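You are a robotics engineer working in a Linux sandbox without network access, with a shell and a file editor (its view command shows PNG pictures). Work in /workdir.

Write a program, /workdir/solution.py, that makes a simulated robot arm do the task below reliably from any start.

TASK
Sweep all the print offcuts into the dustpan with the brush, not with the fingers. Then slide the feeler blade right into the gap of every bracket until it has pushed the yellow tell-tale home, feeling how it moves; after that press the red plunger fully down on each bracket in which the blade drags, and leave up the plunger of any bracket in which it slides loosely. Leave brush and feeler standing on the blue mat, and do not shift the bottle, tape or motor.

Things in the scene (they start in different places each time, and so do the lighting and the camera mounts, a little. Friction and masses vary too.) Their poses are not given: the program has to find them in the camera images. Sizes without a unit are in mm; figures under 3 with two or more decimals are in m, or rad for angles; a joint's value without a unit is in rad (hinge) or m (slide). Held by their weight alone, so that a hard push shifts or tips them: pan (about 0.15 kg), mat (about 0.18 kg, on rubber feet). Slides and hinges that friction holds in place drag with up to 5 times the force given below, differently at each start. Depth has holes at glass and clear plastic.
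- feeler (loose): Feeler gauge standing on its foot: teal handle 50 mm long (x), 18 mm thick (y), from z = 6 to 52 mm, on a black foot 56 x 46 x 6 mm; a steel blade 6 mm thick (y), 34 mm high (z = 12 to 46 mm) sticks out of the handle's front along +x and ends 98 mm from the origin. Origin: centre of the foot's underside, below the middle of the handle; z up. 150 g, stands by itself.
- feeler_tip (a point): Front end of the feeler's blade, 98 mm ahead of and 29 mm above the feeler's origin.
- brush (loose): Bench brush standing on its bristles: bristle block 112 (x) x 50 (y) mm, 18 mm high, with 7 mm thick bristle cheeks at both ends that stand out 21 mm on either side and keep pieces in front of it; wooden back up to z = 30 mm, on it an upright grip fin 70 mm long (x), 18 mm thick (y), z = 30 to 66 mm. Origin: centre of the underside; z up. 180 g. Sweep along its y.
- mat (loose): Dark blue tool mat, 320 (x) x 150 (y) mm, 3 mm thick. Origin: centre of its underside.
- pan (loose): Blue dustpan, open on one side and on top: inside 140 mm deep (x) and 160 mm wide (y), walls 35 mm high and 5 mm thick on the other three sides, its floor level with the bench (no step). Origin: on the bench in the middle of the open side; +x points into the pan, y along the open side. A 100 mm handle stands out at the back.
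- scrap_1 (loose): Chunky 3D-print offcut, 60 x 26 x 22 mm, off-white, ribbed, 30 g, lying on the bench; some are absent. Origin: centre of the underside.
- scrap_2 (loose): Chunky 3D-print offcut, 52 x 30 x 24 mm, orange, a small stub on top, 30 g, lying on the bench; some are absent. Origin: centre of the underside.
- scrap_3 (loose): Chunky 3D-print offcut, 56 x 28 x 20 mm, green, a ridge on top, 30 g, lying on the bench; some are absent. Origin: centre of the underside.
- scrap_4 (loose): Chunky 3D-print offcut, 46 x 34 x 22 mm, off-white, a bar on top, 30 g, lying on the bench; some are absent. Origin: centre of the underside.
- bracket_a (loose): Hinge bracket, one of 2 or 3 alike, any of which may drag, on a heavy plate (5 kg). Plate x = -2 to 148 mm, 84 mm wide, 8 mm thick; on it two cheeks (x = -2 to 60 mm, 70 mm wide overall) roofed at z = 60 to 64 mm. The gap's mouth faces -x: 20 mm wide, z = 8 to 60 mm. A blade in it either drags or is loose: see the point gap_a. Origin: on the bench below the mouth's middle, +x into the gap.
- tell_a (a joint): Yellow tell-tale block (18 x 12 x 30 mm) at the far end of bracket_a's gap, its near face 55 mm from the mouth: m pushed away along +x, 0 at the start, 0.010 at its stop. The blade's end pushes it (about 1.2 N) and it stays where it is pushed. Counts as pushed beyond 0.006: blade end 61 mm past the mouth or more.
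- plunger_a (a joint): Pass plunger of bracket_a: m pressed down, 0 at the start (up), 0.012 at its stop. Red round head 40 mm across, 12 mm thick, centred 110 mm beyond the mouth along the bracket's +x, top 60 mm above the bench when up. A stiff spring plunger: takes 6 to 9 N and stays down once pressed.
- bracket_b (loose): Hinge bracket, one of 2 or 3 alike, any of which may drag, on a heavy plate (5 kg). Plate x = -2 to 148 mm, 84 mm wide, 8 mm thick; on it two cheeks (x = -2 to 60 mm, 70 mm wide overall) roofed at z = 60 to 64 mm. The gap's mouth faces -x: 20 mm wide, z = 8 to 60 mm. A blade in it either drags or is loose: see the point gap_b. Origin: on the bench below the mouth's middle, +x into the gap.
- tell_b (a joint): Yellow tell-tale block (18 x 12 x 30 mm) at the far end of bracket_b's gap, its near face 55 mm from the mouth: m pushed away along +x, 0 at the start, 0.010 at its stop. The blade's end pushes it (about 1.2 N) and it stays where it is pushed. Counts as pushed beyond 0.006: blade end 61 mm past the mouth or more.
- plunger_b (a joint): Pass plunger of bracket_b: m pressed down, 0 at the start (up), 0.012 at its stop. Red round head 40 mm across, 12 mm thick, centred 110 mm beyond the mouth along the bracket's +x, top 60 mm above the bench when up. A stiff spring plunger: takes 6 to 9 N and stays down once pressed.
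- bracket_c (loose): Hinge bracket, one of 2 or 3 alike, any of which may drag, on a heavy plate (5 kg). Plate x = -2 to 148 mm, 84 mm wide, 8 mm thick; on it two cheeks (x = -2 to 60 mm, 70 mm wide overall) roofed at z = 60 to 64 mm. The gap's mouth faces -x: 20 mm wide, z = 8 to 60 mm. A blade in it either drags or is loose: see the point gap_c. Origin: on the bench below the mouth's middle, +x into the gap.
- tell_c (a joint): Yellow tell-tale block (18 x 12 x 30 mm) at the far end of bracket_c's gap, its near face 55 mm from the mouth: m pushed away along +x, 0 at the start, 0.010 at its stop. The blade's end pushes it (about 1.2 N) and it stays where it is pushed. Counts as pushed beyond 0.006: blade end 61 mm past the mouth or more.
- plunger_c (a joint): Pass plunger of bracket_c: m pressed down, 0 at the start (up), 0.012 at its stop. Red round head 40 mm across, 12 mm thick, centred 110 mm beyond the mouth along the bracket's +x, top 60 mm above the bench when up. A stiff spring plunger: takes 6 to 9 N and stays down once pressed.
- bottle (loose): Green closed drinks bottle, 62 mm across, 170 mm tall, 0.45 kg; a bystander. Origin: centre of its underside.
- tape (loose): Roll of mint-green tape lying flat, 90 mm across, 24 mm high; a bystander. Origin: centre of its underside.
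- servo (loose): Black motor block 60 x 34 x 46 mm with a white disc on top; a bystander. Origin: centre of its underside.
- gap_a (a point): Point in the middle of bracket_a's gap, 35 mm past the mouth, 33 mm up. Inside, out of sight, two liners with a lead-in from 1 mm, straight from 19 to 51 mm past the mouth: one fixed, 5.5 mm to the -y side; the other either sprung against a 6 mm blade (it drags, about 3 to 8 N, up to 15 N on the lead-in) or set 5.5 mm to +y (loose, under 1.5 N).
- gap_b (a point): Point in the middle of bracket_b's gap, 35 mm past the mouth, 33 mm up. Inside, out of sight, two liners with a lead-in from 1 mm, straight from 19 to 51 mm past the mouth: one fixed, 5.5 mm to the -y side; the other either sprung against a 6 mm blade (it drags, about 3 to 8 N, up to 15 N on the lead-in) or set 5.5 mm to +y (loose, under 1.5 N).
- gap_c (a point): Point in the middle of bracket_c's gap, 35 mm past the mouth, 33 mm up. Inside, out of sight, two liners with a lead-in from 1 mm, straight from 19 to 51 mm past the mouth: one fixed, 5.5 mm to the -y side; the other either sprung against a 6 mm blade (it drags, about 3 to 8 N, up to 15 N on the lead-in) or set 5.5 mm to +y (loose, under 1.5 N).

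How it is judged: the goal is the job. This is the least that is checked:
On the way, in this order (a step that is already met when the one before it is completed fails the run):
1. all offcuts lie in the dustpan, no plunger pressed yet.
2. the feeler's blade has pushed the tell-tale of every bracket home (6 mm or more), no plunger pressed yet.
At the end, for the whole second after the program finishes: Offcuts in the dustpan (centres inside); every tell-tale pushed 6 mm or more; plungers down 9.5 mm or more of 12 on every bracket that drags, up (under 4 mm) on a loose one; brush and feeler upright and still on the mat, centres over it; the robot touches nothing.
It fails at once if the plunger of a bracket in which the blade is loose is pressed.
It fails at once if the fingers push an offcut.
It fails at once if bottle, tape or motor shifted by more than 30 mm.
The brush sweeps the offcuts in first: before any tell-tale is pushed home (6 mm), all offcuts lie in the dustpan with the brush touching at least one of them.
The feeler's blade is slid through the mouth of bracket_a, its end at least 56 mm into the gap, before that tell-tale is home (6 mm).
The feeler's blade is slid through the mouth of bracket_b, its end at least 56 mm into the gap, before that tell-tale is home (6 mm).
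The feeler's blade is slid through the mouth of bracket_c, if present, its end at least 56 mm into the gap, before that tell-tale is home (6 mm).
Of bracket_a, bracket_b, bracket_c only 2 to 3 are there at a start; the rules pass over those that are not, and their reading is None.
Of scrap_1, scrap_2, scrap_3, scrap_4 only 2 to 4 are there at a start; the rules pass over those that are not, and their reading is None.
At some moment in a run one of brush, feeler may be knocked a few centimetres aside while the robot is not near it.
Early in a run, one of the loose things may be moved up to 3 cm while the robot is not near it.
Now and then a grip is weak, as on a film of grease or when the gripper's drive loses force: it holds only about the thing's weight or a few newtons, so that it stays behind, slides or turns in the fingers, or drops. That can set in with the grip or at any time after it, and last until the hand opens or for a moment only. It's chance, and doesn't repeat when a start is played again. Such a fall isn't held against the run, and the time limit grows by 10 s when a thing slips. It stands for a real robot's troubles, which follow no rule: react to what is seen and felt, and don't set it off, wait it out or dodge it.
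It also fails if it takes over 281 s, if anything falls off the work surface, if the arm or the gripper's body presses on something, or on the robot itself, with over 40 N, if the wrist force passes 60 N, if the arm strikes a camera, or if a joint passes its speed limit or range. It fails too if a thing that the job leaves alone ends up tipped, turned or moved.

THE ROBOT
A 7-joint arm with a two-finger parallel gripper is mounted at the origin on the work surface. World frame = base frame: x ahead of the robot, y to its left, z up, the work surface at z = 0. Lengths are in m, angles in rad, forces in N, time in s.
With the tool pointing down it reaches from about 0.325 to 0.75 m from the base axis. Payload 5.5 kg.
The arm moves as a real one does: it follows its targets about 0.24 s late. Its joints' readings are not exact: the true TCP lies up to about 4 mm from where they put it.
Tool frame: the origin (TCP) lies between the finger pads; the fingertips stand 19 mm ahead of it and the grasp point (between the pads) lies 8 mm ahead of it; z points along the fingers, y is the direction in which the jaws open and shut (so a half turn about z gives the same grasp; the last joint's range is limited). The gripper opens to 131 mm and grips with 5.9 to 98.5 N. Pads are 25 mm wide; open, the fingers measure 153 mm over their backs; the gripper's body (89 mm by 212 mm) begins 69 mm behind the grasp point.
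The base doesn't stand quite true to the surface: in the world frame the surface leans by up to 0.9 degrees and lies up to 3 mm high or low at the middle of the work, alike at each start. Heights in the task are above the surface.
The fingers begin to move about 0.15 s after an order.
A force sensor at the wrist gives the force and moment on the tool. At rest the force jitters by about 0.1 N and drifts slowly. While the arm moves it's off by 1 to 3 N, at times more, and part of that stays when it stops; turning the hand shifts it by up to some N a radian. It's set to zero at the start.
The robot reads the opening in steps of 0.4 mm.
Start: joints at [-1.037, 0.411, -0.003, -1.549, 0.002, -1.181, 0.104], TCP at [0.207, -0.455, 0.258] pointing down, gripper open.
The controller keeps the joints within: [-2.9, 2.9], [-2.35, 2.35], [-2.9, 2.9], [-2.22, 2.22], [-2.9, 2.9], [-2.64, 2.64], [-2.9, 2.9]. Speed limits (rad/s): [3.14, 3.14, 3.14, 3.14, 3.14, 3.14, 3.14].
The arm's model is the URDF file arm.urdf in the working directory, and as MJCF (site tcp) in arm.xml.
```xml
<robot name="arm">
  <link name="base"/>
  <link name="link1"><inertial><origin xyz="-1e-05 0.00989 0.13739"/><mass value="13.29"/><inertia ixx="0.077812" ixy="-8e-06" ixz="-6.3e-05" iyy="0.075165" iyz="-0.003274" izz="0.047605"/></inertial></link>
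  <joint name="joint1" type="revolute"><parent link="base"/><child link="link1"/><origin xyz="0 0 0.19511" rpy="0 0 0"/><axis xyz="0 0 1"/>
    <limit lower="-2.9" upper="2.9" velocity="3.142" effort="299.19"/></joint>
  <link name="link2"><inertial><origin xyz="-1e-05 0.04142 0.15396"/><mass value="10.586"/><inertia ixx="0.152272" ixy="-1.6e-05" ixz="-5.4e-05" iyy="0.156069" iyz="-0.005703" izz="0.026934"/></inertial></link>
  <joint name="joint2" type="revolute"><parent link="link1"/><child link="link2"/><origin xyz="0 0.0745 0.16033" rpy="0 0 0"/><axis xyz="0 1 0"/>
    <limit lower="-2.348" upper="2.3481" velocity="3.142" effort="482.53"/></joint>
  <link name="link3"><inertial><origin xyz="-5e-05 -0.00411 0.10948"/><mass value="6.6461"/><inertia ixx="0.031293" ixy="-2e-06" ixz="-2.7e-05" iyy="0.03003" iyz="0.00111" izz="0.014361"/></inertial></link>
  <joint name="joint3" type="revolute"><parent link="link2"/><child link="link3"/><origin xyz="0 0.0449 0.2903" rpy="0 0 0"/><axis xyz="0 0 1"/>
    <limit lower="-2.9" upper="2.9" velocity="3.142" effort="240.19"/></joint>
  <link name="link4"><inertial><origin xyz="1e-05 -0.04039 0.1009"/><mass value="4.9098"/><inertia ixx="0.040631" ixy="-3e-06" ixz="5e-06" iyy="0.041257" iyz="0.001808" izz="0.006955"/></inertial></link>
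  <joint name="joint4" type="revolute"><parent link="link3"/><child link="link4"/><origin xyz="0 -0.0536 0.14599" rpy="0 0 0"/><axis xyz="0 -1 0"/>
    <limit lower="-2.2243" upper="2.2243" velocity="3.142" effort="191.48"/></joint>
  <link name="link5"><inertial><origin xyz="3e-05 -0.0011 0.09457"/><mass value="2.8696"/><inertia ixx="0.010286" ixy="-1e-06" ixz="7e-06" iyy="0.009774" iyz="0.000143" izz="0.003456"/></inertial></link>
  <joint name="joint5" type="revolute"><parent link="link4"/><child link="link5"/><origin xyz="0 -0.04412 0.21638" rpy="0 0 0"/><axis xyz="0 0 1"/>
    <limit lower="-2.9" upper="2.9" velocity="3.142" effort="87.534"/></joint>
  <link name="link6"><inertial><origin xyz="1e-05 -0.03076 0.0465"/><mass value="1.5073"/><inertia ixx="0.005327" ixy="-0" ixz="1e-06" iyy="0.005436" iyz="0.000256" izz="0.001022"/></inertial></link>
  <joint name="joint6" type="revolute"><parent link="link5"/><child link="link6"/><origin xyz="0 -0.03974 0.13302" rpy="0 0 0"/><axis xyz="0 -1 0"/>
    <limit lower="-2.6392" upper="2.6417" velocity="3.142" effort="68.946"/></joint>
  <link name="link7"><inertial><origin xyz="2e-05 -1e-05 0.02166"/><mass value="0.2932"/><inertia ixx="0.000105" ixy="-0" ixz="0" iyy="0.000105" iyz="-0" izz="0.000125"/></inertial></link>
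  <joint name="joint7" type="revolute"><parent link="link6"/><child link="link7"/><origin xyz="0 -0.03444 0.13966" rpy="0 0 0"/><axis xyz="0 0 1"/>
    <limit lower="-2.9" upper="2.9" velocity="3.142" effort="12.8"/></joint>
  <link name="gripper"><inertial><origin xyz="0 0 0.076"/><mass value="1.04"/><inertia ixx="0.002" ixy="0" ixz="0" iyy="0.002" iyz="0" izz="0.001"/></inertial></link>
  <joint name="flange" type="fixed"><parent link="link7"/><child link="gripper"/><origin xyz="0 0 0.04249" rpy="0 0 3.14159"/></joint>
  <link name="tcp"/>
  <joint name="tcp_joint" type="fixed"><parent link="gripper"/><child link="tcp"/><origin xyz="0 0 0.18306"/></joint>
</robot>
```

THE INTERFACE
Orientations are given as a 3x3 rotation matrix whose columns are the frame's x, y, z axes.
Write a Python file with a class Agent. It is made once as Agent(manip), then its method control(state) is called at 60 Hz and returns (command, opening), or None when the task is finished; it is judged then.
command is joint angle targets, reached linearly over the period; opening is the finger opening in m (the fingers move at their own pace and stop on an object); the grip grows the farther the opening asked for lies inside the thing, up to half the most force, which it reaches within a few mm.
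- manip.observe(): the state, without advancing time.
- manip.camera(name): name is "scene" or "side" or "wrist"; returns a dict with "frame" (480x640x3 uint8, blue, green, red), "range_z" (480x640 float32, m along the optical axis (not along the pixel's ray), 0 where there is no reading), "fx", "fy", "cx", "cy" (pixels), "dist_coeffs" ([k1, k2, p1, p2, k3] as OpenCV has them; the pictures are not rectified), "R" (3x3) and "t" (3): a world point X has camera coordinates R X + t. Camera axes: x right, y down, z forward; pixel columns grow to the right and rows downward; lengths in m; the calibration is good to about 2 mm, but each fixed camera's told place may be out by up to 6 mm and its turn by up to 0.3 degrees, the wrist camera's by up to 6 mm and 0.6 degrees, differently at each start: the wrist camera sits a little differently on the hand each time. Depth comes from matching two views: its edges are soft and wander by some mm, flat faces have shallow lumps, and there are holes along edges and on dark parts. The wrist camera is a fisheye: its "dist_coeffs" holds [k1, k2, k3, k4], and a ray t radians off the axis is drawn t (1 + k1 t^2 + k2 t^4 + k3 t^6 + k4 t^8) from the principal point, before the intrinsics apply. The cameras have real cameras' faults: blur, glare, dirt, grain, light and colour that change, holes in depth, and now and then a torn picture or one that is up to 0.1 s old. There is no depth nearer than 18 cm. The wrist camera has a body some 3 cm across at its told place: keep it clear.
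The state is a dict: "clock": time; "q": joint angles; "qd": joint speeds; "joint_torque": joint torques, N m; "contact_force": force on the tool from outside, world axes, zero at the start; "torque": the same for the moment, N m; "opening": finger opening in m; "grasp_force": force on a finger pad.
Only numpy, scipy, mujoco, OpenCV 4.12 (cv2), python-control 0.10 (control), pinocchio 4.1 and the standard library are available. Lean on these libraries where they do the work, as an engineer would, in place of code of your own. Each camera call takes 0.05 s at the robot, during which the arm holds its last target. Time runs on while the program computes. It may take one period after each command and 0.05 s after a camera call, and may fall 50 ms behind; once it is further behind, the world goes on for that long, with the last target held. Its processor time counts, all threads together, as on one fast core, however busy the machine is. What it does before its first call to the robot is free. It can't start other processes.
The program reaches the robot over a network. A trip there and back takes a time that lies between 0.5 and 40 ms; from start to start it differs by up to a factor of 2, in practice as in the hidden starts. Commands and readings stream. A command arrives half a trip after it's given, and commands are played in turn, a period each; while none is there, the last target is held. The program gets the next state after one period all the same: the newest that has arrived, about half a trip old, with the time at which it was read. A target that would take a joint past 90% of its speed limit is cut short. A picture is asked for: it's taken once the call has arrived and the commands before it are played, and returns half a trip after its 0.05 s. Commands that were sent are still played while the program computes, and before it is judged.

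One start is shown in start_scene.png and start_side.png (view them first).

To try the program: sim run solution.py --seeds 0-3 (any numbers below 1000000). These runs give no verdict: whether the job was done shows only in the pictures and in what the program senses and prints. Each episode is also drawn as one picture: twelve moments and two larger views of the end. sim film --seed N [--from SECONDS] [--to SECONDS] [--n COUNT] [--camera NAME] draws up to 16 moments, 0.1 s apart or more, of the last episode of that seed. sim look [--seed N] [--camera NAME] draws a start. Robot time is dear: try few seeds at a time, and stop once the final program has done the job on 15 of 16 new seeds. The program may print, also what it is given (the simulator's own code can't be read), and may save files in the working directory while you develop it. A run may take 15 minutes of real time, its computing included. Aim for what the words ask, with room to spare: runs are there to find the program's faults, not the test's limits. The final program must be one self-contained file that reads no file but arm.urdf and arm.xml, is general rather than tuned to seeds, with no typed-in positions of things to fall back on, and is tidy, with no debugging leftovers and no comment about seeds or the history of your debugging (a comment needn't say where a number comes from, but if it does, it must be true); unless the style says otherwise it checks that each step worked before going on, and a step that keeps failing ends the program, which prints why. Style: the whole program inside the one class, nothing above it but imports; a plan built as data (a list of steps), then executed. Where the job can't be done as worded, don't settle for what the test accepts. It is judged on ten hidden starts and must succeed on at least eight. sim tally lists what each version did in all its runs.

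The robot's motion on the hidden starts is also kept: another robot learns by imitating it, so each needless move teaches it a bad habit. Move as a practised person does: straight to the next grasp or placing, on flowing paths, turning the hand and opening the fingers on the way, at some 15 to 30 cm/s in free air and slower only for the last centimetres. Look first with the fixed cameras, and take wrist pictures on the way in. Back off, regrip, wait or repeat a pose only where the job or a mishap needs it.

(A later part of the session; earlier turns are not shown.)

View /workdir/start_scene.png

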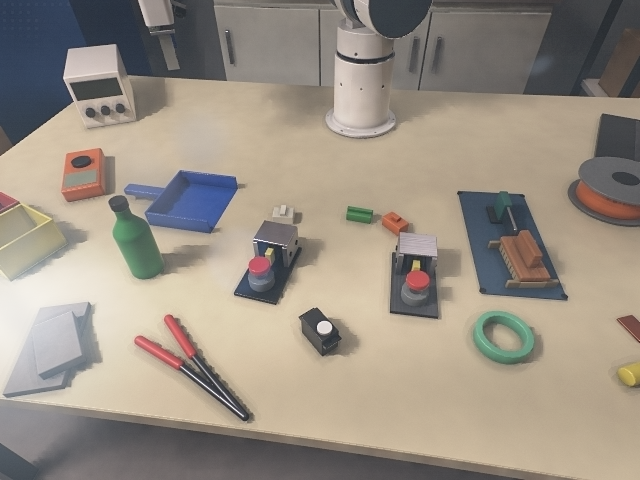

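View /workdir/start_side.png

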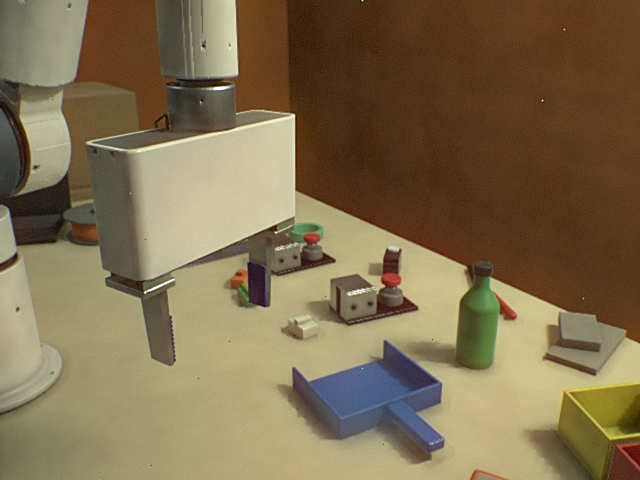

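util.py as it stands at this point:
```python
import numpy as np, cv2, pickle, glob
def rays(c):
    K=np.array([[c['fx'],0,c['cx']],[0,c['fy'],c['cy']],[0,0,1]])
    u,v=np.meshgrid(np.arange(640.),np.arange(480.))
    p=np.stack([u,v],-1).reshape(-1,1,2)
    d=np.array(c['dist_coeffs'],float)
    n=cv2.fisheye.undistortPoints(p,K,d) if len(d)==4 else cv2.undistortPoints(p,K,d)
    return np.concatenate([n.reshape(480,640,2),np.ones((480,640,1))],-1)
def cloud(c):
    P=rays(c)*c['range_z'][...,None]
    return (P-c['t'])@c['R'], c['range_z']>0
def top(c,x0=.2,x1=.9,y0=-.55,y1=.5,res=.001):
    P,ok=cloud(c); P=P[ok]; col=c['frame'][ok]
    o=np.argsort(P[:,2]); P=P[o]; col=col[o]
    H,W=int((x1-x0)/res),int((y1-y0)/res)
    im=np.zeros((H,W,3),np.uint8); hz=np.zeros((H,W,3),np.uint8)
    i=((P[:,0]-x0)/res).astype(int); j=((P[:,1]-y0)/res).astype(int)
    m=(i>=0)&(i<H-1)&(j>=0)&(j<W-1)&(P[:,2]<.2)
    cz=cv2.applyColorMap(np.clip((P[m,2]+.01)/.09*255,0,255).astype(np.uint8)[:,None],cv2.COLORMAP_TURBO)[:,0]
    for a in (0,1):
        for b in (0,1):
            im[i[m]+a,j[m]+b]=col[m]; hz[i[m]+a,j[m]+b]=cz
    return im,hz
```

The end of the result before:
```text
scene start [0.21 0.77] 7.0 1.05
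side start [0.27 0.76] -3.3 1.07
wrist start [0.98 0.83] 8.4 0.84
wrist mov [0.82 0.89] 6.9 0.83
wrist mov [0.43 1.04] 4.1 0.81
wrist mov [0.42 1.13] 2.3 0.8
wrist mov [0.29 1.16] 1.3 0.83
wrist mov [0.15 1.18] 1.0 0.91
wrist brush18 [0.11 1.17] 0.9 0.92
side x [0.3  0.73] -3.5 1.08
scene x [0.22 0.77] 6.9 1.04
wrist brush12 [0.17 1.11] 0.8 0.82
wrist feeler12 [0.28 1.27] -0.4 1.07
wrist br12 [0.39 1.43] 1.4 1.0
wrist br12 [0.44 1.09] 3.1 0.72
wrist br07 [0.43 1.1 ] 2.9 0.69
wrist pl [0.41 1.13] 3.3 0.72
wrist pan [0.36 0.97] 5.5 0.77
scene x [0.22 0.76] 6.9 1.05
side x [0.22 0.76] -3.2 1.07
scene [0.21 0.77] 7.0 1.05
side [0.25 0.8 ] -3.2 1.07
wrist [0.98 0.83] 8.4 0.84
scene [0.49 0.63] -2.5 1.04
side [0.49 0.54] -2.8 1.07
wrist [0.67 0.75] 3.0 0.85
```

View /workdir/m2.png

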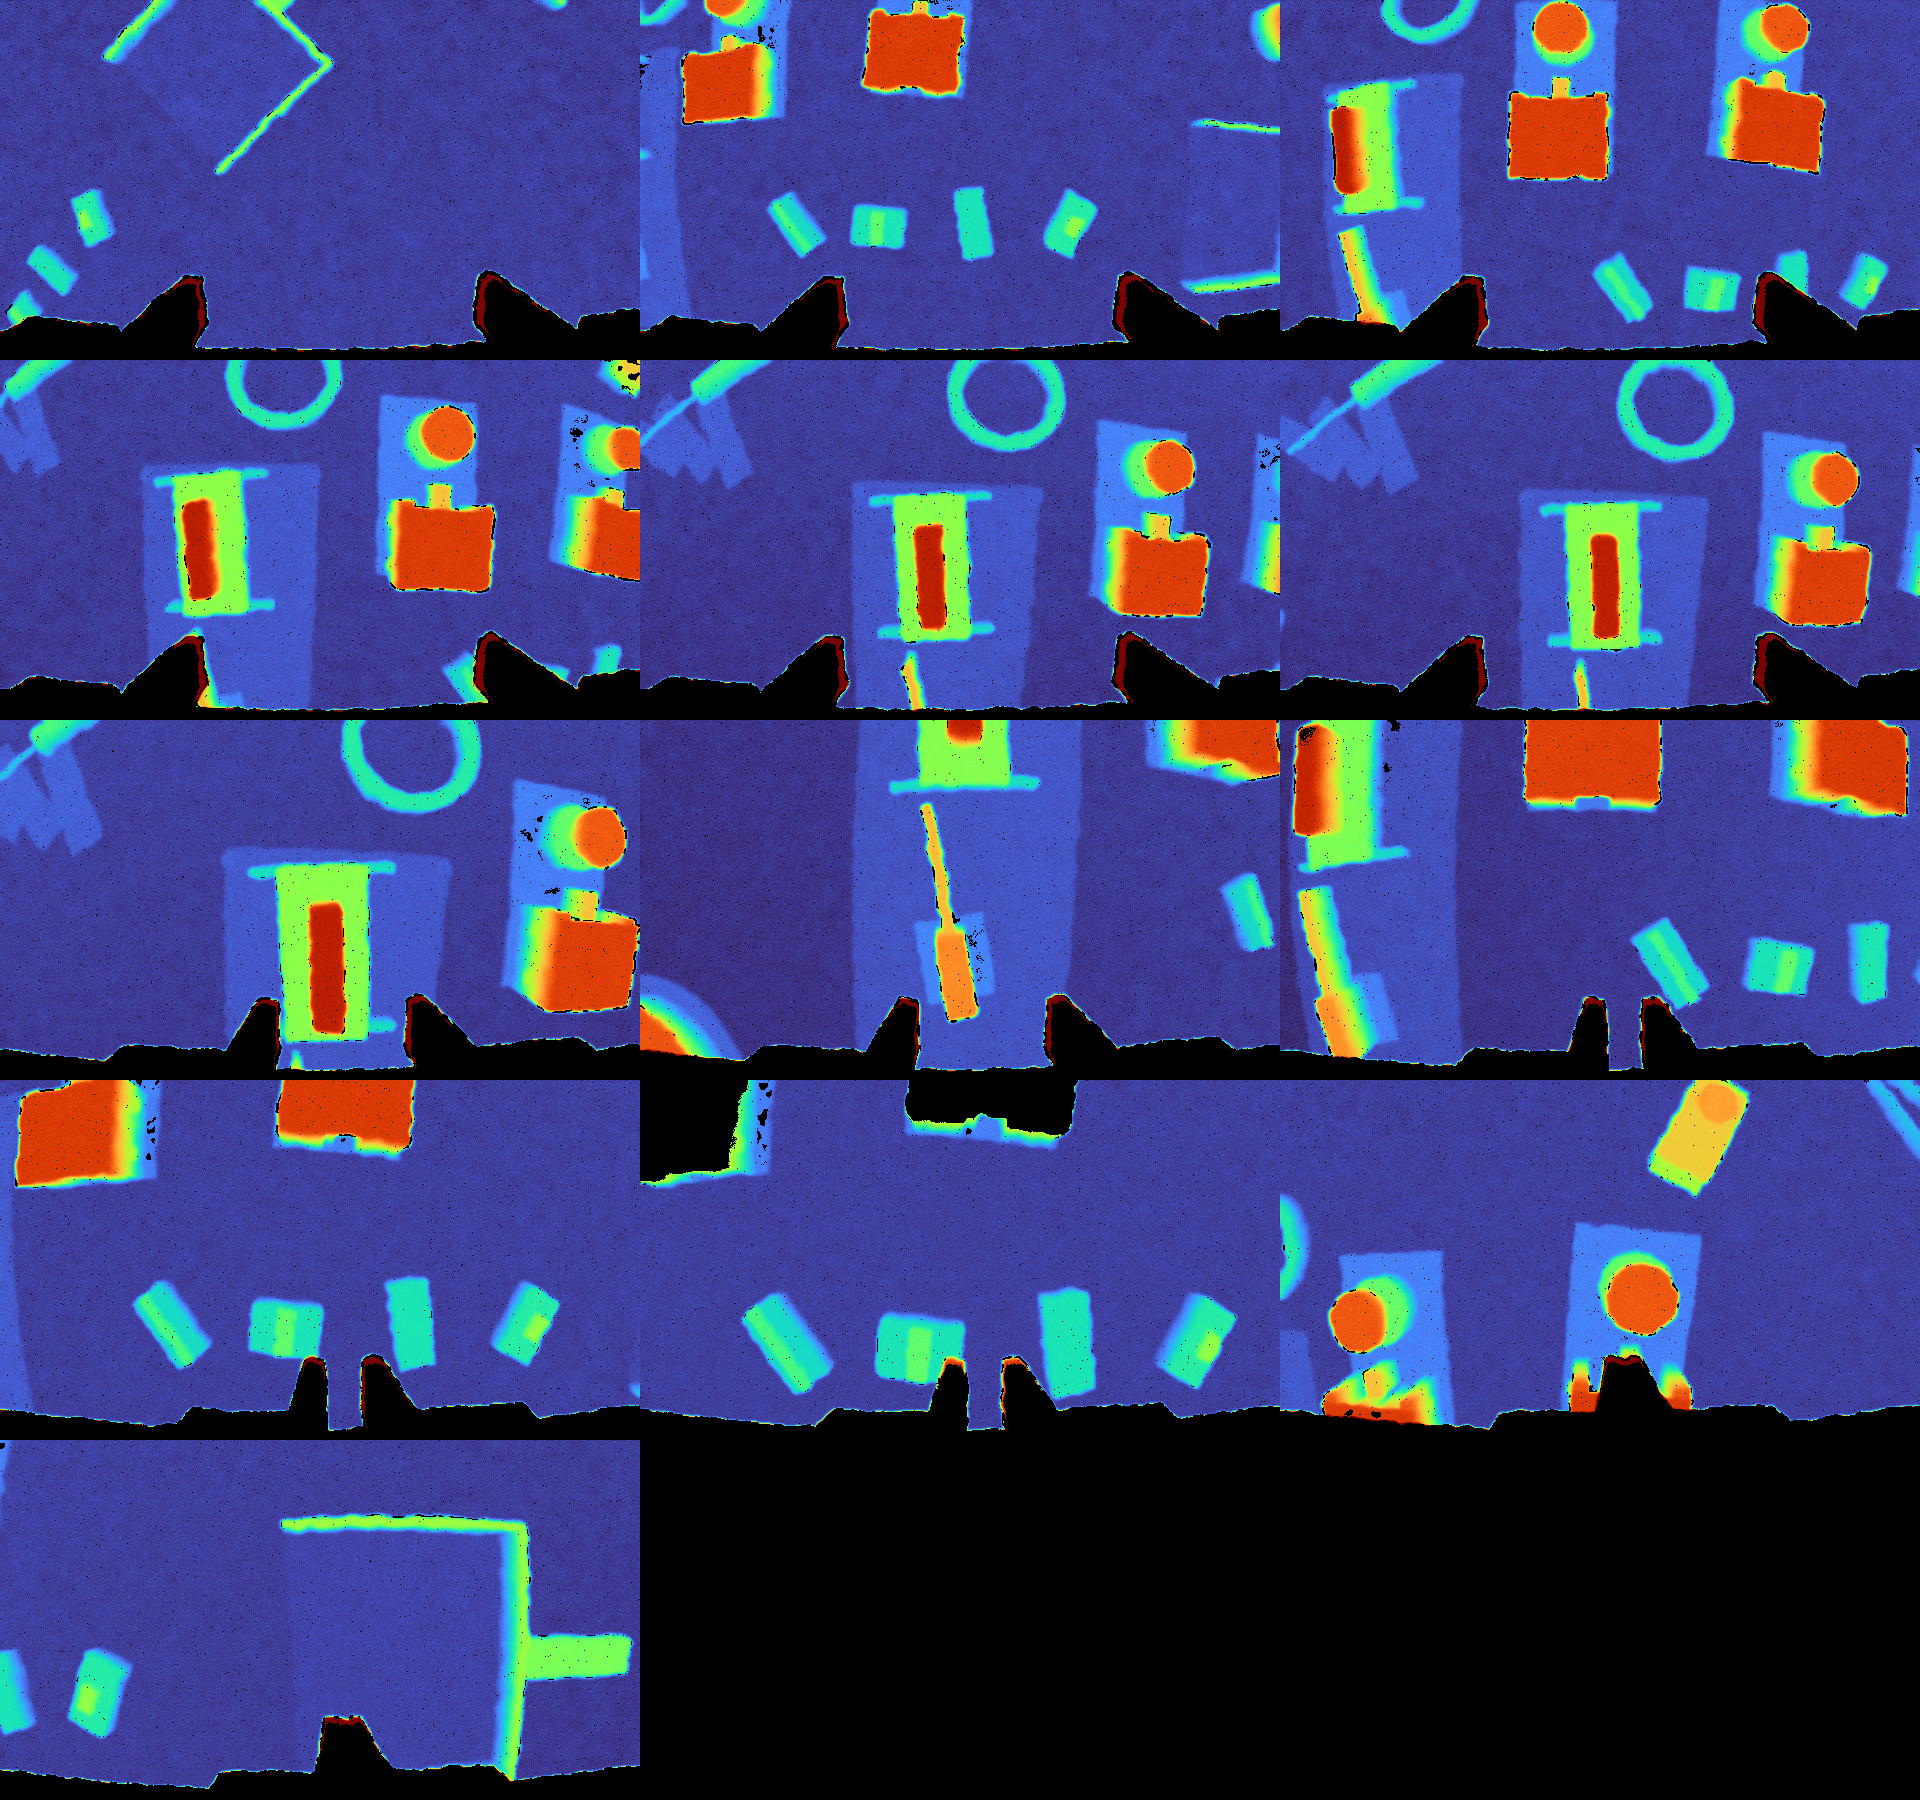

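```bash
cd /workdir; rm d/start*; cat > probe0.py <<'E'
import numpy as np, pickle, time, os
class Agent:
    def __init__(s,m):
        s.m=m
    def control(s,st):
        d={'st':st}
        for n in ['scene','side','wrist']:
            d[n]=[s.m.camera(n) for _ in range(2)]
        pickle.dump(d,open(f'd/start_{os.getpid()}.pkl','wb'))
        print('pid',os.getpid())
        return None
E
sim run probe0.py --seeds 0-15 > o.txt; python3 - <<'E'
import re,os
t=open('o.txt').read()
for s,p in re.findall(r'seed (\d+): ran.*?pid (\d+)',t,re.S): os.rename(f'd/start_{p}.pkl',f'd/s{s}.pkl')
from util import *
o=[]
for s in range(16):
    c=pickle.load(open(f'd/s{s}.pkl','rb'))['scene'][0]
    o.append(cv2.dilate(top(c,.28,.82,-.55,.48,.0022)[1],np.ones((1,1))))
cv2.imwrite('m.png',np.vstack([np.hstack(o[i:i+4]) for i in range(0,16,4)]))
o=[]
for s in range(8):
    c=pickle.load(open(f'd/s{s}.pkl','rb'))['wrist'][0]
    z=cv2.applyColorMap(np.clip((c['range_z']-.15)/.35*255,0,255).astype(np.uint8),cv2.COLORMAP_TURBO)
    o.append(np.hstack([c['frame'][250:370,130:550],cv2.addWeighted(c['frame'],.5,z,.5,0)[250:370,130:550]]))
cv2.imwrite('m2.png',cv2.resize(np.vstack(o),None,fx=2,fy=2))
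E
```

View /workdir/m.png

View /workdir/m2.png

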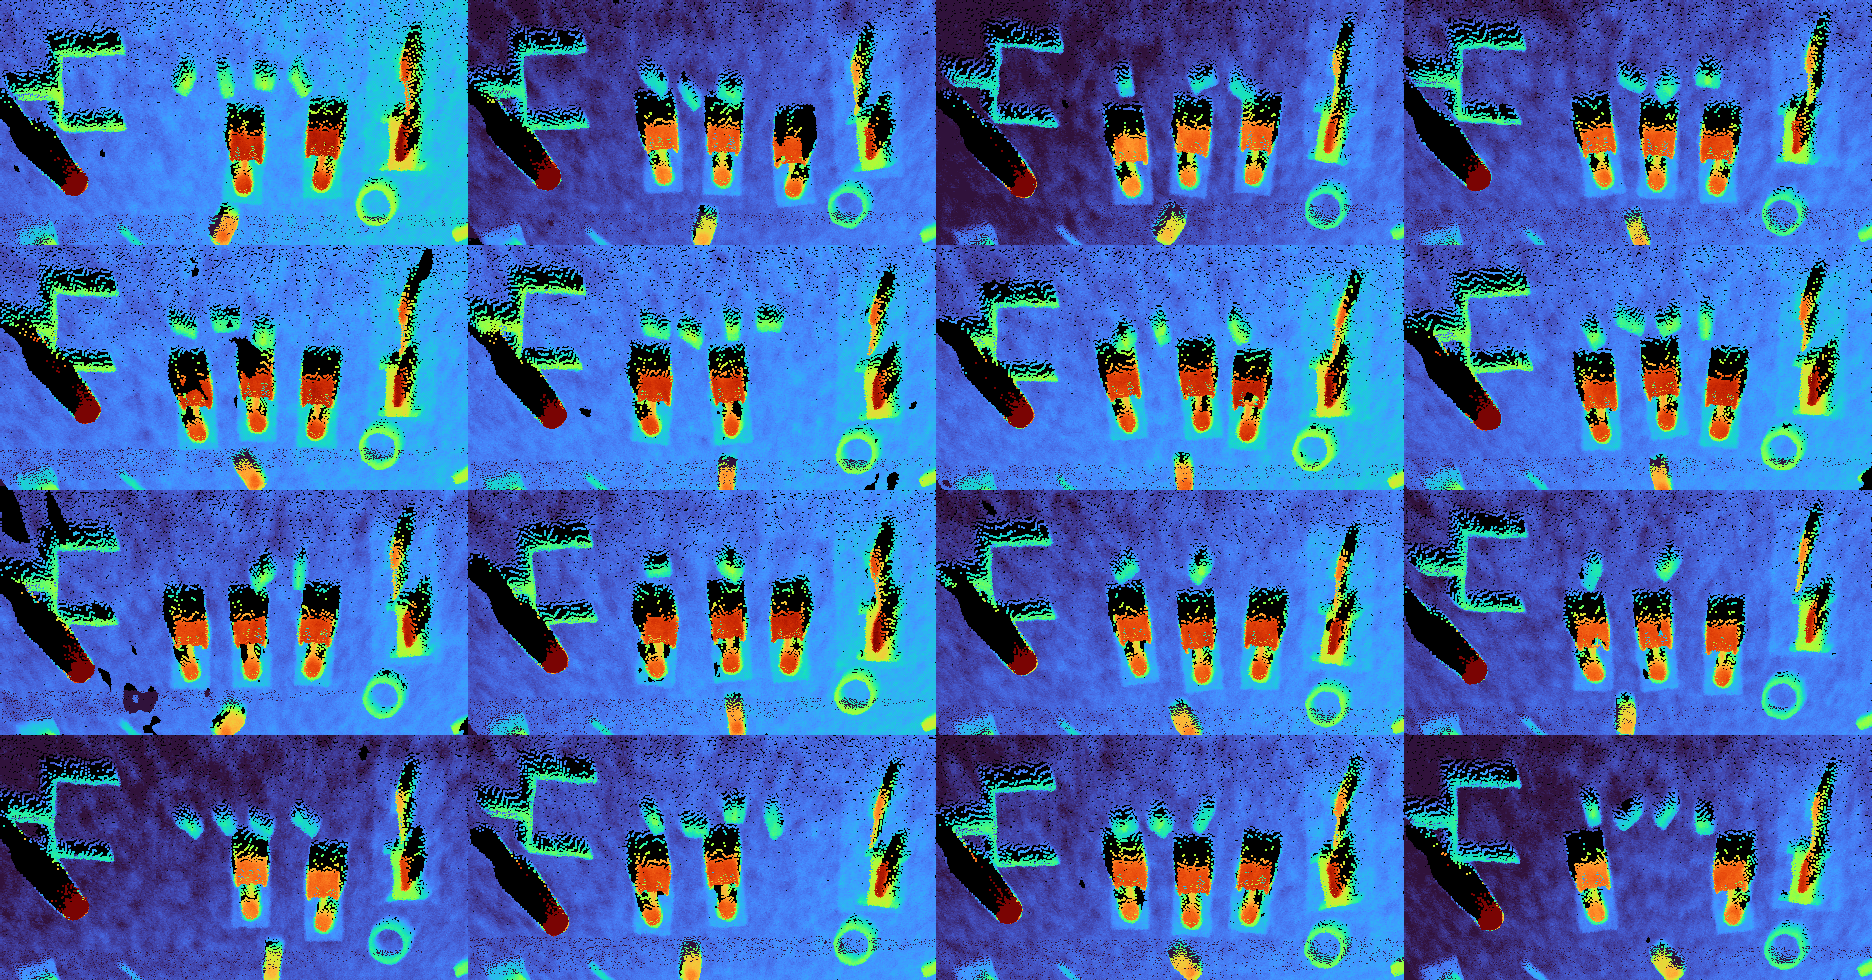

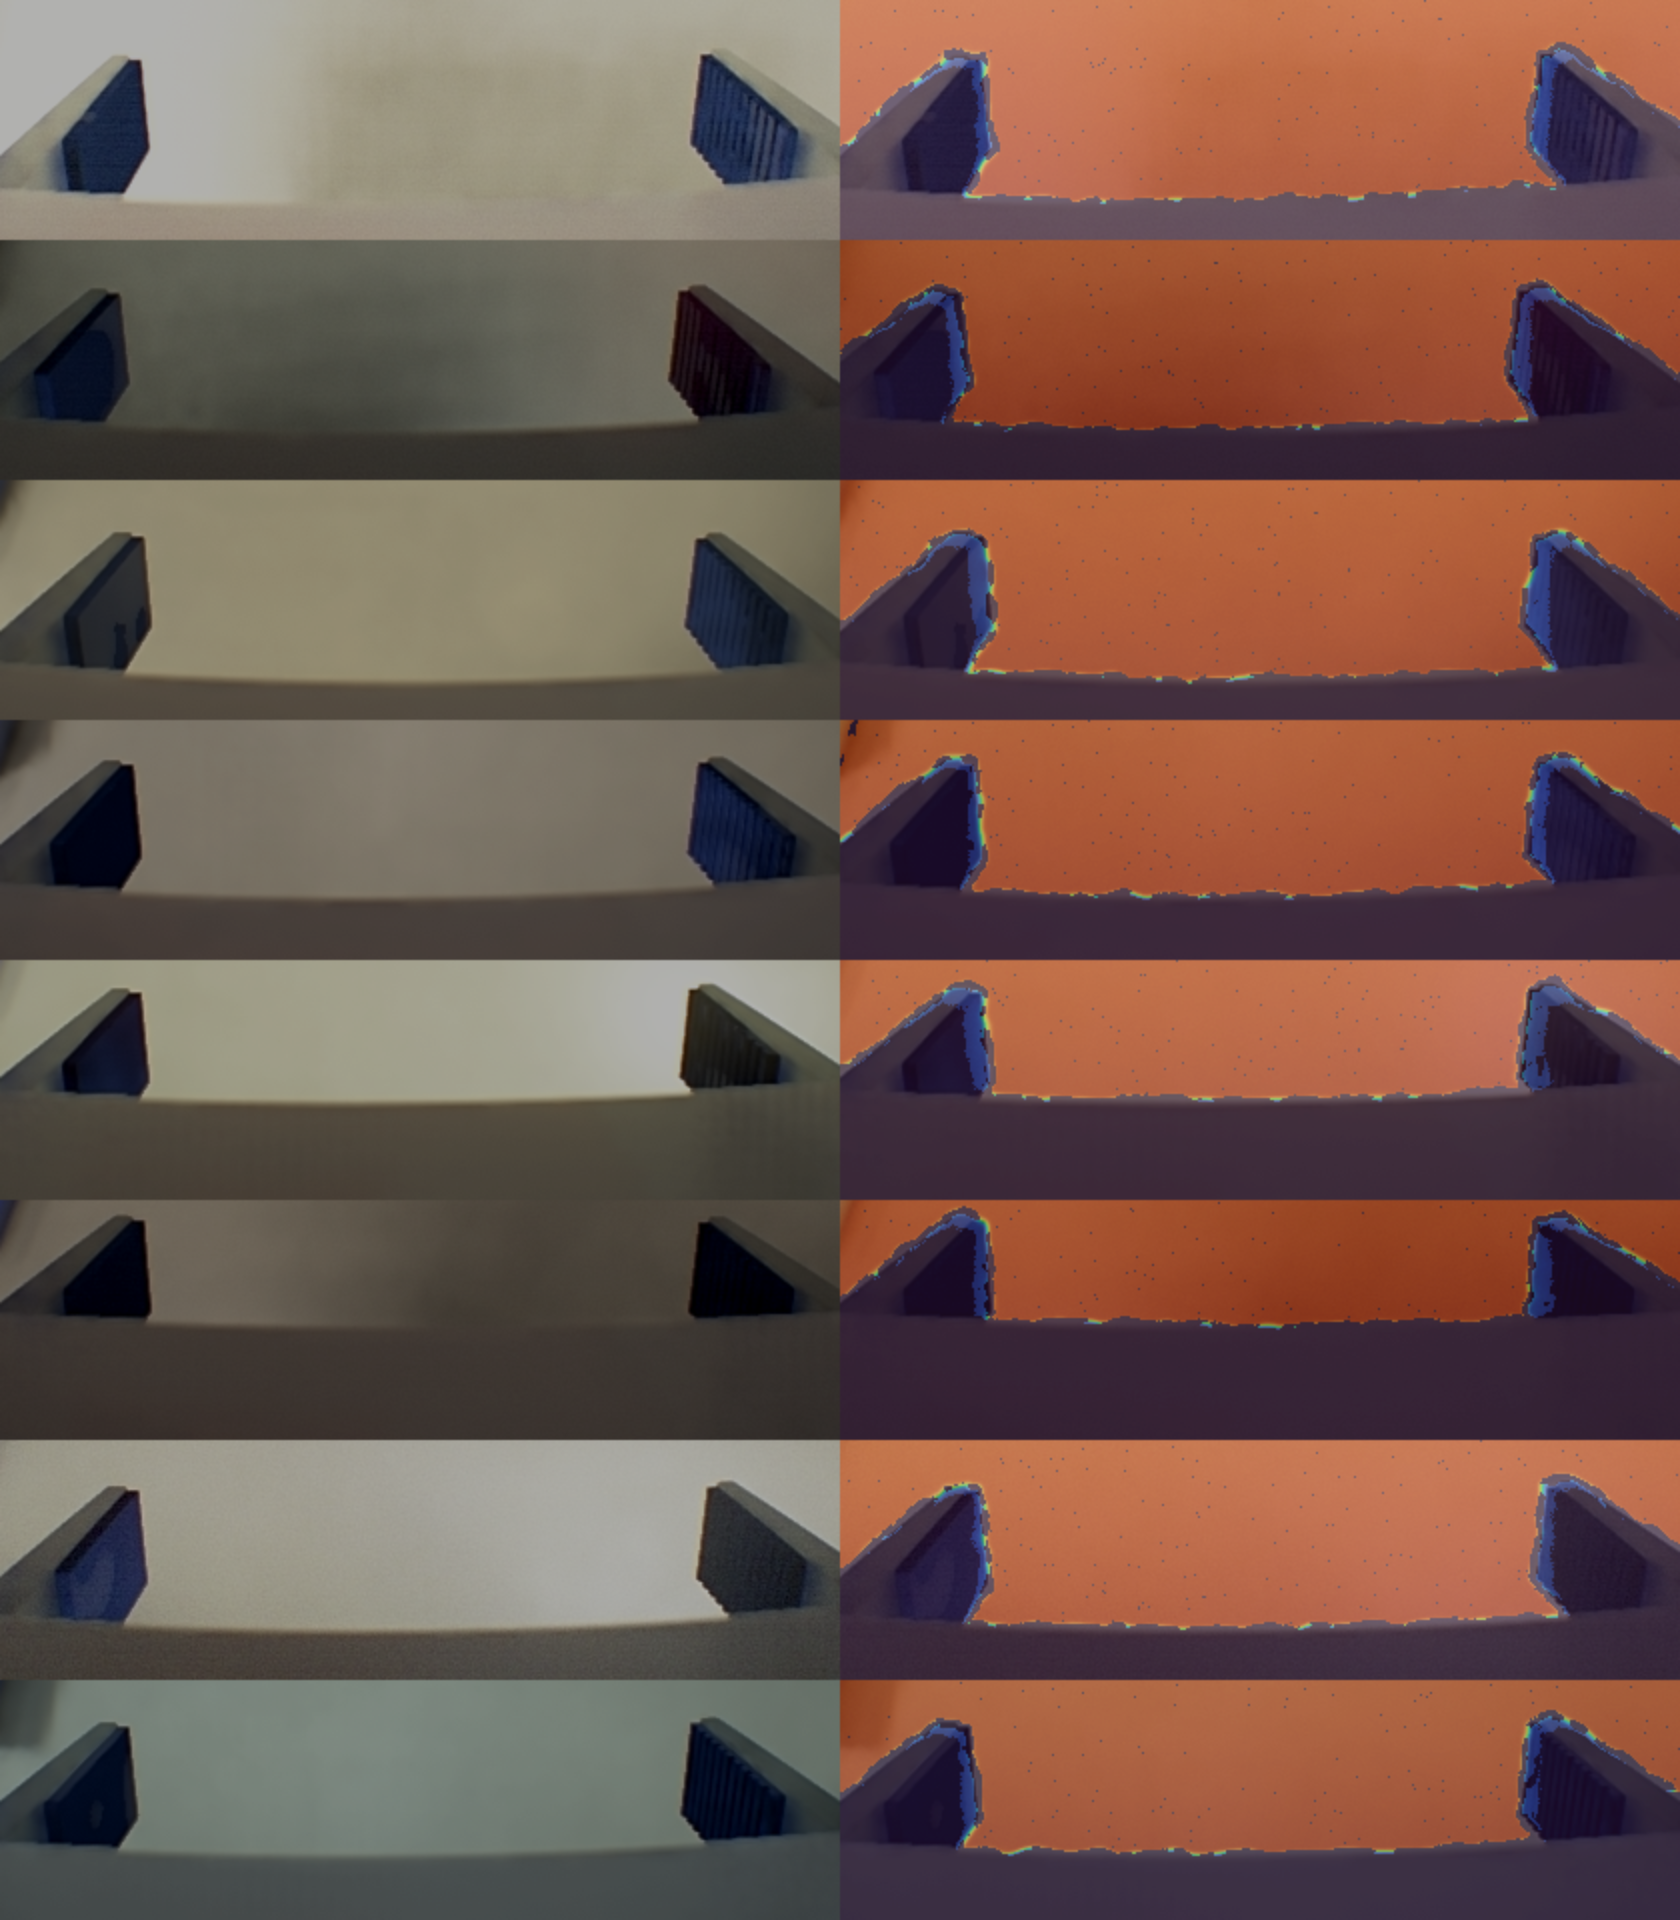

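```bash
cd /workdir; cat > per.py <<'E'
from types import SimpleNamespace

import cv2
import mujoco
import numpy as np
from scipy.spatial.transform import Rotation


class Agent:
    # Flat tops of the things, in their own frames: (height, x0, x1, y0, y1, round).
    TOPS = {
        "bracket": [(0.064, -0.002, 0.060, -0.035, 0.035, False),
                    (0.060, 0.090, 0.130, -0.020, 0.020, True)],
        "brush": [(0.066, -0.035, 0.035, -0.009, 0.009, False),
                  (0.030, -0.056, 0.056, -0.025, 0.025, False)],
        "feeler": [(0.052, -0.025, 0.025, -0.009, 0.009, False),
                   (0.046, 0.025, 0.098, -0.003, 0.003, False)],
        "pan": [(0.035, 0.0, 0.145, 0.080, 0.085, False),
                (0.035, 0.0, 0.145, -0.085, -0.080, False),
                (0.035, 0.140, 0.145, -0.080, 0.080, False)],
        "mat": [(0.003, -0.160, 0.160, -0.075, 0.075, False)],
    }
    REACH = (0.28, 0.78)
    def __init__(self, manip):
        self.manip = manip
        self.model = mujoco.MjModel.from_xml_path("arm.xml")
        self.data = mujoco.MjData(self.model)
        self.lenses = {}
        self.bench = np.eye(3)
        self.mount_fix = np.eye(4)
        self.things = {}

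    @staticmethod
    def turn(yaw):
        return np.array([[np.cos(yaw), -np.sin(yaw)], [np.sin(yaw), np.cos(yaw)]])

    def to_bench(self, pose, points):
        return np.asarray(points) @ self.turn(pose[-1]).T + pose[:2]

    def to_local(self, pose, points):
        return (np.asarray(points) - pose[:2]) @ self.turn(pose[-1])

    def lens(self, name, shot):
        if name not in self.lenses:
            told = np.array([[shot["fx"], 0, shot["cx"]], [0, shot["fy"], shot["cy"]], [0, 0, 1]])
            bend = np.asarray(shot["dist_coeffs"], float)
            K, size, build = told.copy(), (640, 480), cv2.initUndistortRectifyMap
            if name == "wrist":
                K[:2, 2] += (100, 50)
                size, build = (840, 430), cv2.fisheye.initUndistortRectifyMap
            maps = build(told, bend, np.eye(3), K, size, cv2.CV_32FC1)
            u, v = np.meshgrid(np.arange(size[0]), np.arange(size[1]))
            rays = np.dstack([u, v, np.ones_like(u)]) @ np.linalg.inv(K).T
            self.lenses[name] = K, maps, rays.astype(np.float32)
        return self.lenses[name]

    def view(self, name, shot, pivot=None):
        K, maps, rays = self.lens(name, shot)
        depth = cv2.remap(shot["range_z"], *maps, cv2.INTER_NEAREST)
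        R = self.bench.T @ shot["R"].T
        eye = -R @ shot["t"]
        points = (rays[::6, ::6] * depth[::6, ::6, None])[depth[::6, ::6] > 0] @ R.T + eye
        points = points[(abs(points[:, 2]) < 0.025) & (points[:, 0] > 0.15) & (np.hypot(*points[:, :2].T) < 0.85)]
        if "mat" in self.things:
            points = points[(abs(self.to_local(self.things["mat"], points[:, :2])) > (0.175, 0.09)).any(1)]
        rows = np.c_[points[:, :2], np.ones(len(points))]
        miss = points[:, 2] - np.median(points[:, 2])
        for band in (0.008, 0.004, 0.002, 0.0015):
            flat = abs(miss) < band
            plane = np.linalg.lstsq(rows[flat], points[flat, 2], rcond=None)[0]
            miss = points[:, 2] - rows @ plane
        pivot = eye if pivot is None else pivot
        level = Rotation.from_rotvec([-plane[1], plane[0], 0]).as_matrix()
        floor = plane @ [pivot[0], pivot[1], 1]
        R, eye = level @ R, level @ (eye - pivot) + pivot - [0, 0, floor]
        height = (rays @ R[2].astype(np.float32)) * depth + np.float32(eye[2])
        height[depth == 0] = np.nan
        return SimpleNamespace(name=name, K=K, R=R, eye=eye, height=height, floor=floor, slope=plane[:2], depth=depth,
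                               colour=cv2.remap(shot["frame"], *maps, cv2.INTER_LINEAR))

    def slice(self, view, image, z, corner, cell, size):
        """Top-down map of what the camera sees through each cell of a level grid at height z."""
        grid = np.array([[cell, 0, corner[0]], [0, cell, corner[1]], [0, 0, z]])
        grid[:, 2] -= view.eye
        return cv2.warpPerspective(image, view.K @ view.R.T @ grid, size,
                                   flags=cv2.INTER_NEAREST | cv2.WARP_INVERSE_MAP, borderValue=np.nan)

    def blueness(self, view):
        colour = np.log(cv2.blur(view.colour, (3, 3)).astype(np.float32) + 8)
        blue = colour[..., 0] - colour[..., 2]
        return blue - np.median(blue[abs(view.height) < 0.002])

    def gap_to(self, top, local):
        """Signed distance of points in a thing's frame from the outline of one of its tops."""
        _, x0, x1, y0, y1, is_round = top
        dx, dy = abs(local[..., 0] - (x0 + x1) / 2), abs(local[..., 1] - (y0 + y1) / 2)
        if is_round:
            return np.hypot(dx, dy) - (x1 - x0) / 2
        return np.maximum(dx - (x1 - x0) / 2, dy - (y1 - y0) / 2)

    def stencils(self, kind, yaw, cell):
        key = kind, round(yaw, 3), cell
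        if key not in self.lenses:
            tops = self.TOPS[kind]
            half = int((max(np.hypot(max(map(abs, t[1:3])), max(map(abs, t[3:5]))) for t in tops) + 0.016) / cell)
            axis = np.arange(-half, half + 1) * cell
            local = np.dstack(np.meshgrid(axis, axis)) @ self.turn(yaw)
            gaps = np.array([self.gap_to(top, local) for top in tops])
            levels = np.array([top[0] for top in tops])
            out = {}
            for z in set(levels):
                own, rest = gaps[levels == z].min(0), gaps[levels > z - 0.012].min(0)
                on = own < cell / 2
                if (levels > z).any():
                    on &= gaps[levels > z].min(0) > 0
                off = (own < 0.016) & (rest > 0.005)
                out[z] = ((on / on.sum() - off / off.sum()) / 2 / len(set(levels))).astype(np.float32)
            self.lenses[key] = half, out
        return self.lenses[key]

    def match(self, view, kind, centre, span, yaws, base=0.0):
        cell = 0.004
        half, stencils = self.stencils(kind, yaws[0], cell)
        steps = (np.broadcast_to(span, 2) / cell).astype(int)
        corner, size = centre - (steps + half) * cell, tuple(2 * (steps + half) + 1)
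        slack = 0.005 if view.name == "wrist" else 0.012
        signs = {}
        for z in stencils:
            rise = self.slice(view, view.height, z + base, corner, cell, size) - z - base
            if kind == "mat":
                blue = self.slice(view, self.blueness(view), z, corner, cell, size)
                signs[z] = np.where(rise < 0.008, np.clip(blue / 0.12 - 1, -1, 1), 0).astype(np.float32)
            else:
                signs[z] = (abs(rise) < slack).astype(np.float32) - (rise < -slack)
        scores = np.array([sum(cv2.matchTemplate(signs[z], stencil, cv2.TM_CCORR)
                               for z, stencil in self.stencils(kind, yaw, cell)[1].items()) for yaw in yaws])
        best, turn = scores.max(0), scores.argmax(0)
        found = []
        for _ in range(4):
            _, score, _, (i, j) = cv2.minMaxLoc(best)
            found.append((score, np.r_[centre + (np.array([i, j]) - steps) * cell, yaws[turn[j, i]]]))
            cv2.circle(best, (i, j), int(0.07 / cell), -1.0, -1)
        return found
E
cat > t1.py <<'E'
from per import *
import pickle,time
o=[]
for s in range(16):
    d=pickle.load(open(f'd/s{s}.pkl','rb'))
    A=Agent(None); v=A.view('scene',d['scene'][0]); im=v.colour.copy()
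    line=f'{s} '
    for kind,yaws,base in [('mat',np.arange(-.4,.41,.05),0),('pan',np.arange(-2.1,-1.,.05),0),('bracket',np.arange(-.5,.51,.1),0),('brush',np.arange(-.6,.61,.1),.003),('feeler',np.arange(-.6,.61,.1),.003)]:
        t=time.process_time();f=A.match(v,kind,np.array([.52,0]),(.25,.5),yaws,base);t=time.process_time()-t
        line+=f'|{kind} {t:.2f}s '+' '.join(f'{a:.2f}' for a,_ in f[:4 if kind=='bracket' else 2])+f' {f[0][1].round(3)}'
        for sc,p in f[:3 if kind=='bracket' else 1]:
            for z,x0,x1,y0,y1,r in A.TOPS[kind]:
                P=np.c_[A.to_bench(p,[[x0,y0],[x1,y0],[x1,y1],[x0,y1]]),[z+base]*4]
                u=(P-v.eye)@v.R@v.K.T;cv2.polylines(im,[(u[:,:2]/u[:,2:]).round().astype(np.int32)],True,(255,0,255))
    print(line);o.append(im[150:340,90:570])
cv2.imwrite('m.png',np.vstack([np.hstack(o[i:i+4]) for i in range(0,16,4)]))
E
OMP_NUM_THREADS=1 python3 t1.py
```

View /workdir/m.png

```text
0 |mat 0.04s 0.50 0.44 [ 0.496  0.324 -0.05 ]|pan 0.05s 0.76 0.29 [ 0.484 -0.28  -1.55 ]|bracket 0.04s 0.79 0.78 0.40 0.35 [ 0.58  -0.012 -0.1  ]|brush 0.03s 0.85 0.44 [ 0.6   0.32 -0.  ]|feeler 0.03s 0.85 0.49 [0.436 0.328 0.1  ]
1 |mat 0.03s 0.44 0.43 [ 0.488 -0.364  0.05 ]|pan 0.04s 0.68 0.28 [ 0.472 -0.288 -1.5  ]|bracket 0.03s 0.82 0.81 0.79 0.36 [ 0.552 -0.136  0.1  ]|brush 0.03s 0.79 0.40 [ 0.596  0.324 -0.   ]|feeler 0.04s 0.87 0.51 [ 0.436  0.292 -0.   ]
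2 |mat 0.03s 0.59 0.43 [ 0.48   0.328 -0.05 ]|pan 0.04s 0.76 0.26 [ 0.476 -0.28  -1.7  ]|bracket 0.03s 0.86 0.82 0.81 0.35 [ 0.556  0.148 -0.1  ]|brush 0.03s 0.82 0.42 [ 0.584  0.304 -0.2  ]|feeler 0.03s 0.71 0.49 [ 0.408  0.32  -0.   ]
3 |mat 0.04s 0.57 0.43 [0.476 0.328 0.05 ]|pan 0.04s 0.76 0.29 [ 0.472 -0.288 -1.65 ]|bracket 0.03s 0.86 0.83 0.80 0.37 [ 0.564  0.008 -0.1  ]|brush 0.03s 0.80 0.40 [ 0.58   0.304 -0.   ]|feeler 0.03s 0.81 0.49 [ 0.408  0.336 -0.   ]
4 |mat 0.03s 0.66 0.50 [ 0.504  0.328 -0.05 ]|pan 0.04s 0.62 0.29 [ 0.476 -0.292 -1.6  ]|bracket 0.04s 0.80 0.77 0.74 0.36 [ 0.576  0.144 -0.1  ]|brush 0.03s 0.85 0.42 [ 0.604  0.316 -0.   ]|feeler 0.04s 0.72 0.55 [ 0.428  0.324 -0.   ]
5 |mat 0.04s 0.52 0.47 [ 0.504  0.332 -0.   ]|pan 0.04s 0.70 0.26 [ 0.472 -0.292 -1.65 ]|bracket 0.04s 0.82 0.74 0.41 0.37 [ 0.568 -0.14  -0.1  ]|brush 0.03s 0.77 0.41 [ 0.608  0.34  -0.   ]|feeler 0.04s 0.83 0.49 [ 0.428  0.336 -0.1  ]
6 |mat 0.04s 0.53 0.45 [ 0.5    0.324 -0.   ]|pan 0.04s 0.61 0.27 [ 0.492 -0.28  -1.55 ]|bracket 0.04s 0.82 0.80 0.74 0.39 [0.552 0.016 0.1  ]|brush 0.03s 0.81 0.42 [ 0.596  0.304 -0.   ]|feeler 0.04s 0.70 0.49 [ 0.428  0.332 -0.2  ]
7 |mat 0.04s 0.70 0.51 [ 0.496  0.34  -0.05 ]|pan 0.04s 0.71 0.29 [ 0.468 -0.272 -1.5  ]|bracket 0.04s 0.85 0.84 0.83 0.36 [ 0.576  0.144 -0.1  ]|brush 0.03s 0.84 0.41 [ 0.6   0.34 -0.  ]|feeler 0.03s 0.79 0.50 [ 0.42  0.32 -0.  ]
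8 |mat 0.04s 0.71 0.48 [0.496 0.336 0.05 ]|pan 0.04s 0.65 0.28 [ 0.492 -0.284 -1.6  ]|bracket 0.03s 0.79 0.77 0.76 0.39 [ 0.56   0.144 -0.1  ]|brush 0.03s 0.82 0.39 [ 0.588  0.34  -0.   ]|feeler 0.03s 0.84 0.49 [ 0.424  0.312 -0.   ]
9 |mat 0.04s 0.50 0.47 [0.5   0.324 0.05 ]|pan 0.04s 0.67 0.29 [ 0.484 -0.272 -1.5  ]|bracket 0.03s 0.83 0.82 0.78 0.40 [0.552 0.136 0.1  ]|brush 0.03s 0.78 0.41 [ 0.6    0.336 -0.   ]|feeler 0.03s 0.78 0.52 [0.444 0.332 0.1  ]
10 |mat 0.03s 0.56 0.47 [ 0.504  0.328 -0.05 ]|pan 0.04s 0.60 0.27 [ 0.476 -0.292 -1.5  ]|bracket 0.03s 0.82 0.79 0.77 0.38 [ 0.564  0.16  -0.1  ]|brush 0.03s 0.76 0.42 [ 0.604  0.316 -0.2  ]|feeler 0.03s 0.77 0.48 [ 0.444  0.328 -0.1  ]
11 |mat 0.04s 0.72 0.51 [ 0.48   0.324 -0.05 ]|pan 0.04s 0.75 0.28 [ 0.468 -0.276 -1.6  ]|bracket 0.03s 0.83 0.80 0.79 0.35 [ 0.572 -0.14  -0.   ]|brush 0.03s 0.76 0.41 [ 0.58   0.332 -0.   ]|feeler 0.03s 0.73 0.52 [ 0.412  0.316 -0.1  ]
12 |mat 0.04s 0.75 0.51 [ 0.484  0.34  -0.05 ]|pan 0.04s 0.76 0.31 [ 0.472 -0.292 -1.65 ]|bracket 0.03s 0.85 0.81 0.37 0.33 [ 0.576  0.156 -0.   ]|brush 0.03s 0.82 0.43 [ 0.584  0.332 -0.   ]|feeler 0.03s 0.80 0.49 [ 0.42   0.324 -0.   ]
13 |mat 0.04s 0.64 0.46 [ 0.5    0.336 -0.05 ]|pan 0.04s 0.76 0.31 [ 0.464 -0.272 -1.65 ]|bracket 0.04s 0.81 0.78 0.41 0.38 [ 0.568 -0.14  -0.1  ]|brush 0.03s 0.81 0.41 [ 0.6    0.348 -0.1  ]|feeler 0.04s 0.79 0.48 [ 0.432  0.344 -0.2  ]
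14 |mat 0.04s 0.70 0.50 [0.5   0.328 0.05 ]|pan 0.05s 0.76 0.29 [ 0.48  -0.284 -1.55 ]|bracket 0.04s 0.82 0.80 0.77 0.36 [ 0.556 -0.132 -0.   ]|brush 0.03s 0.77 0.37 [0.6   0.312 0.2  ]|feeler 0.04s 0.80 0.53 [ 0.432  0.324 -0.1  ]
15 |mat 0.04s 0.72 0.50 [ 0.496  0.336 -0.05 ]|pan 0.05s 0.73 0.27 [ 0.472 -0.3   -1.55 ]|bracket 0.04s 0.85 0.83 0.46 0.41 [0.564 0.152 0.1  ]|brush 0.03s 0.78 0.41 [ 0.592  0.316 -0.1  ]|feeler 0.03s 0.78 0.51 [ 0.436  0.344 -0.1  ]
```

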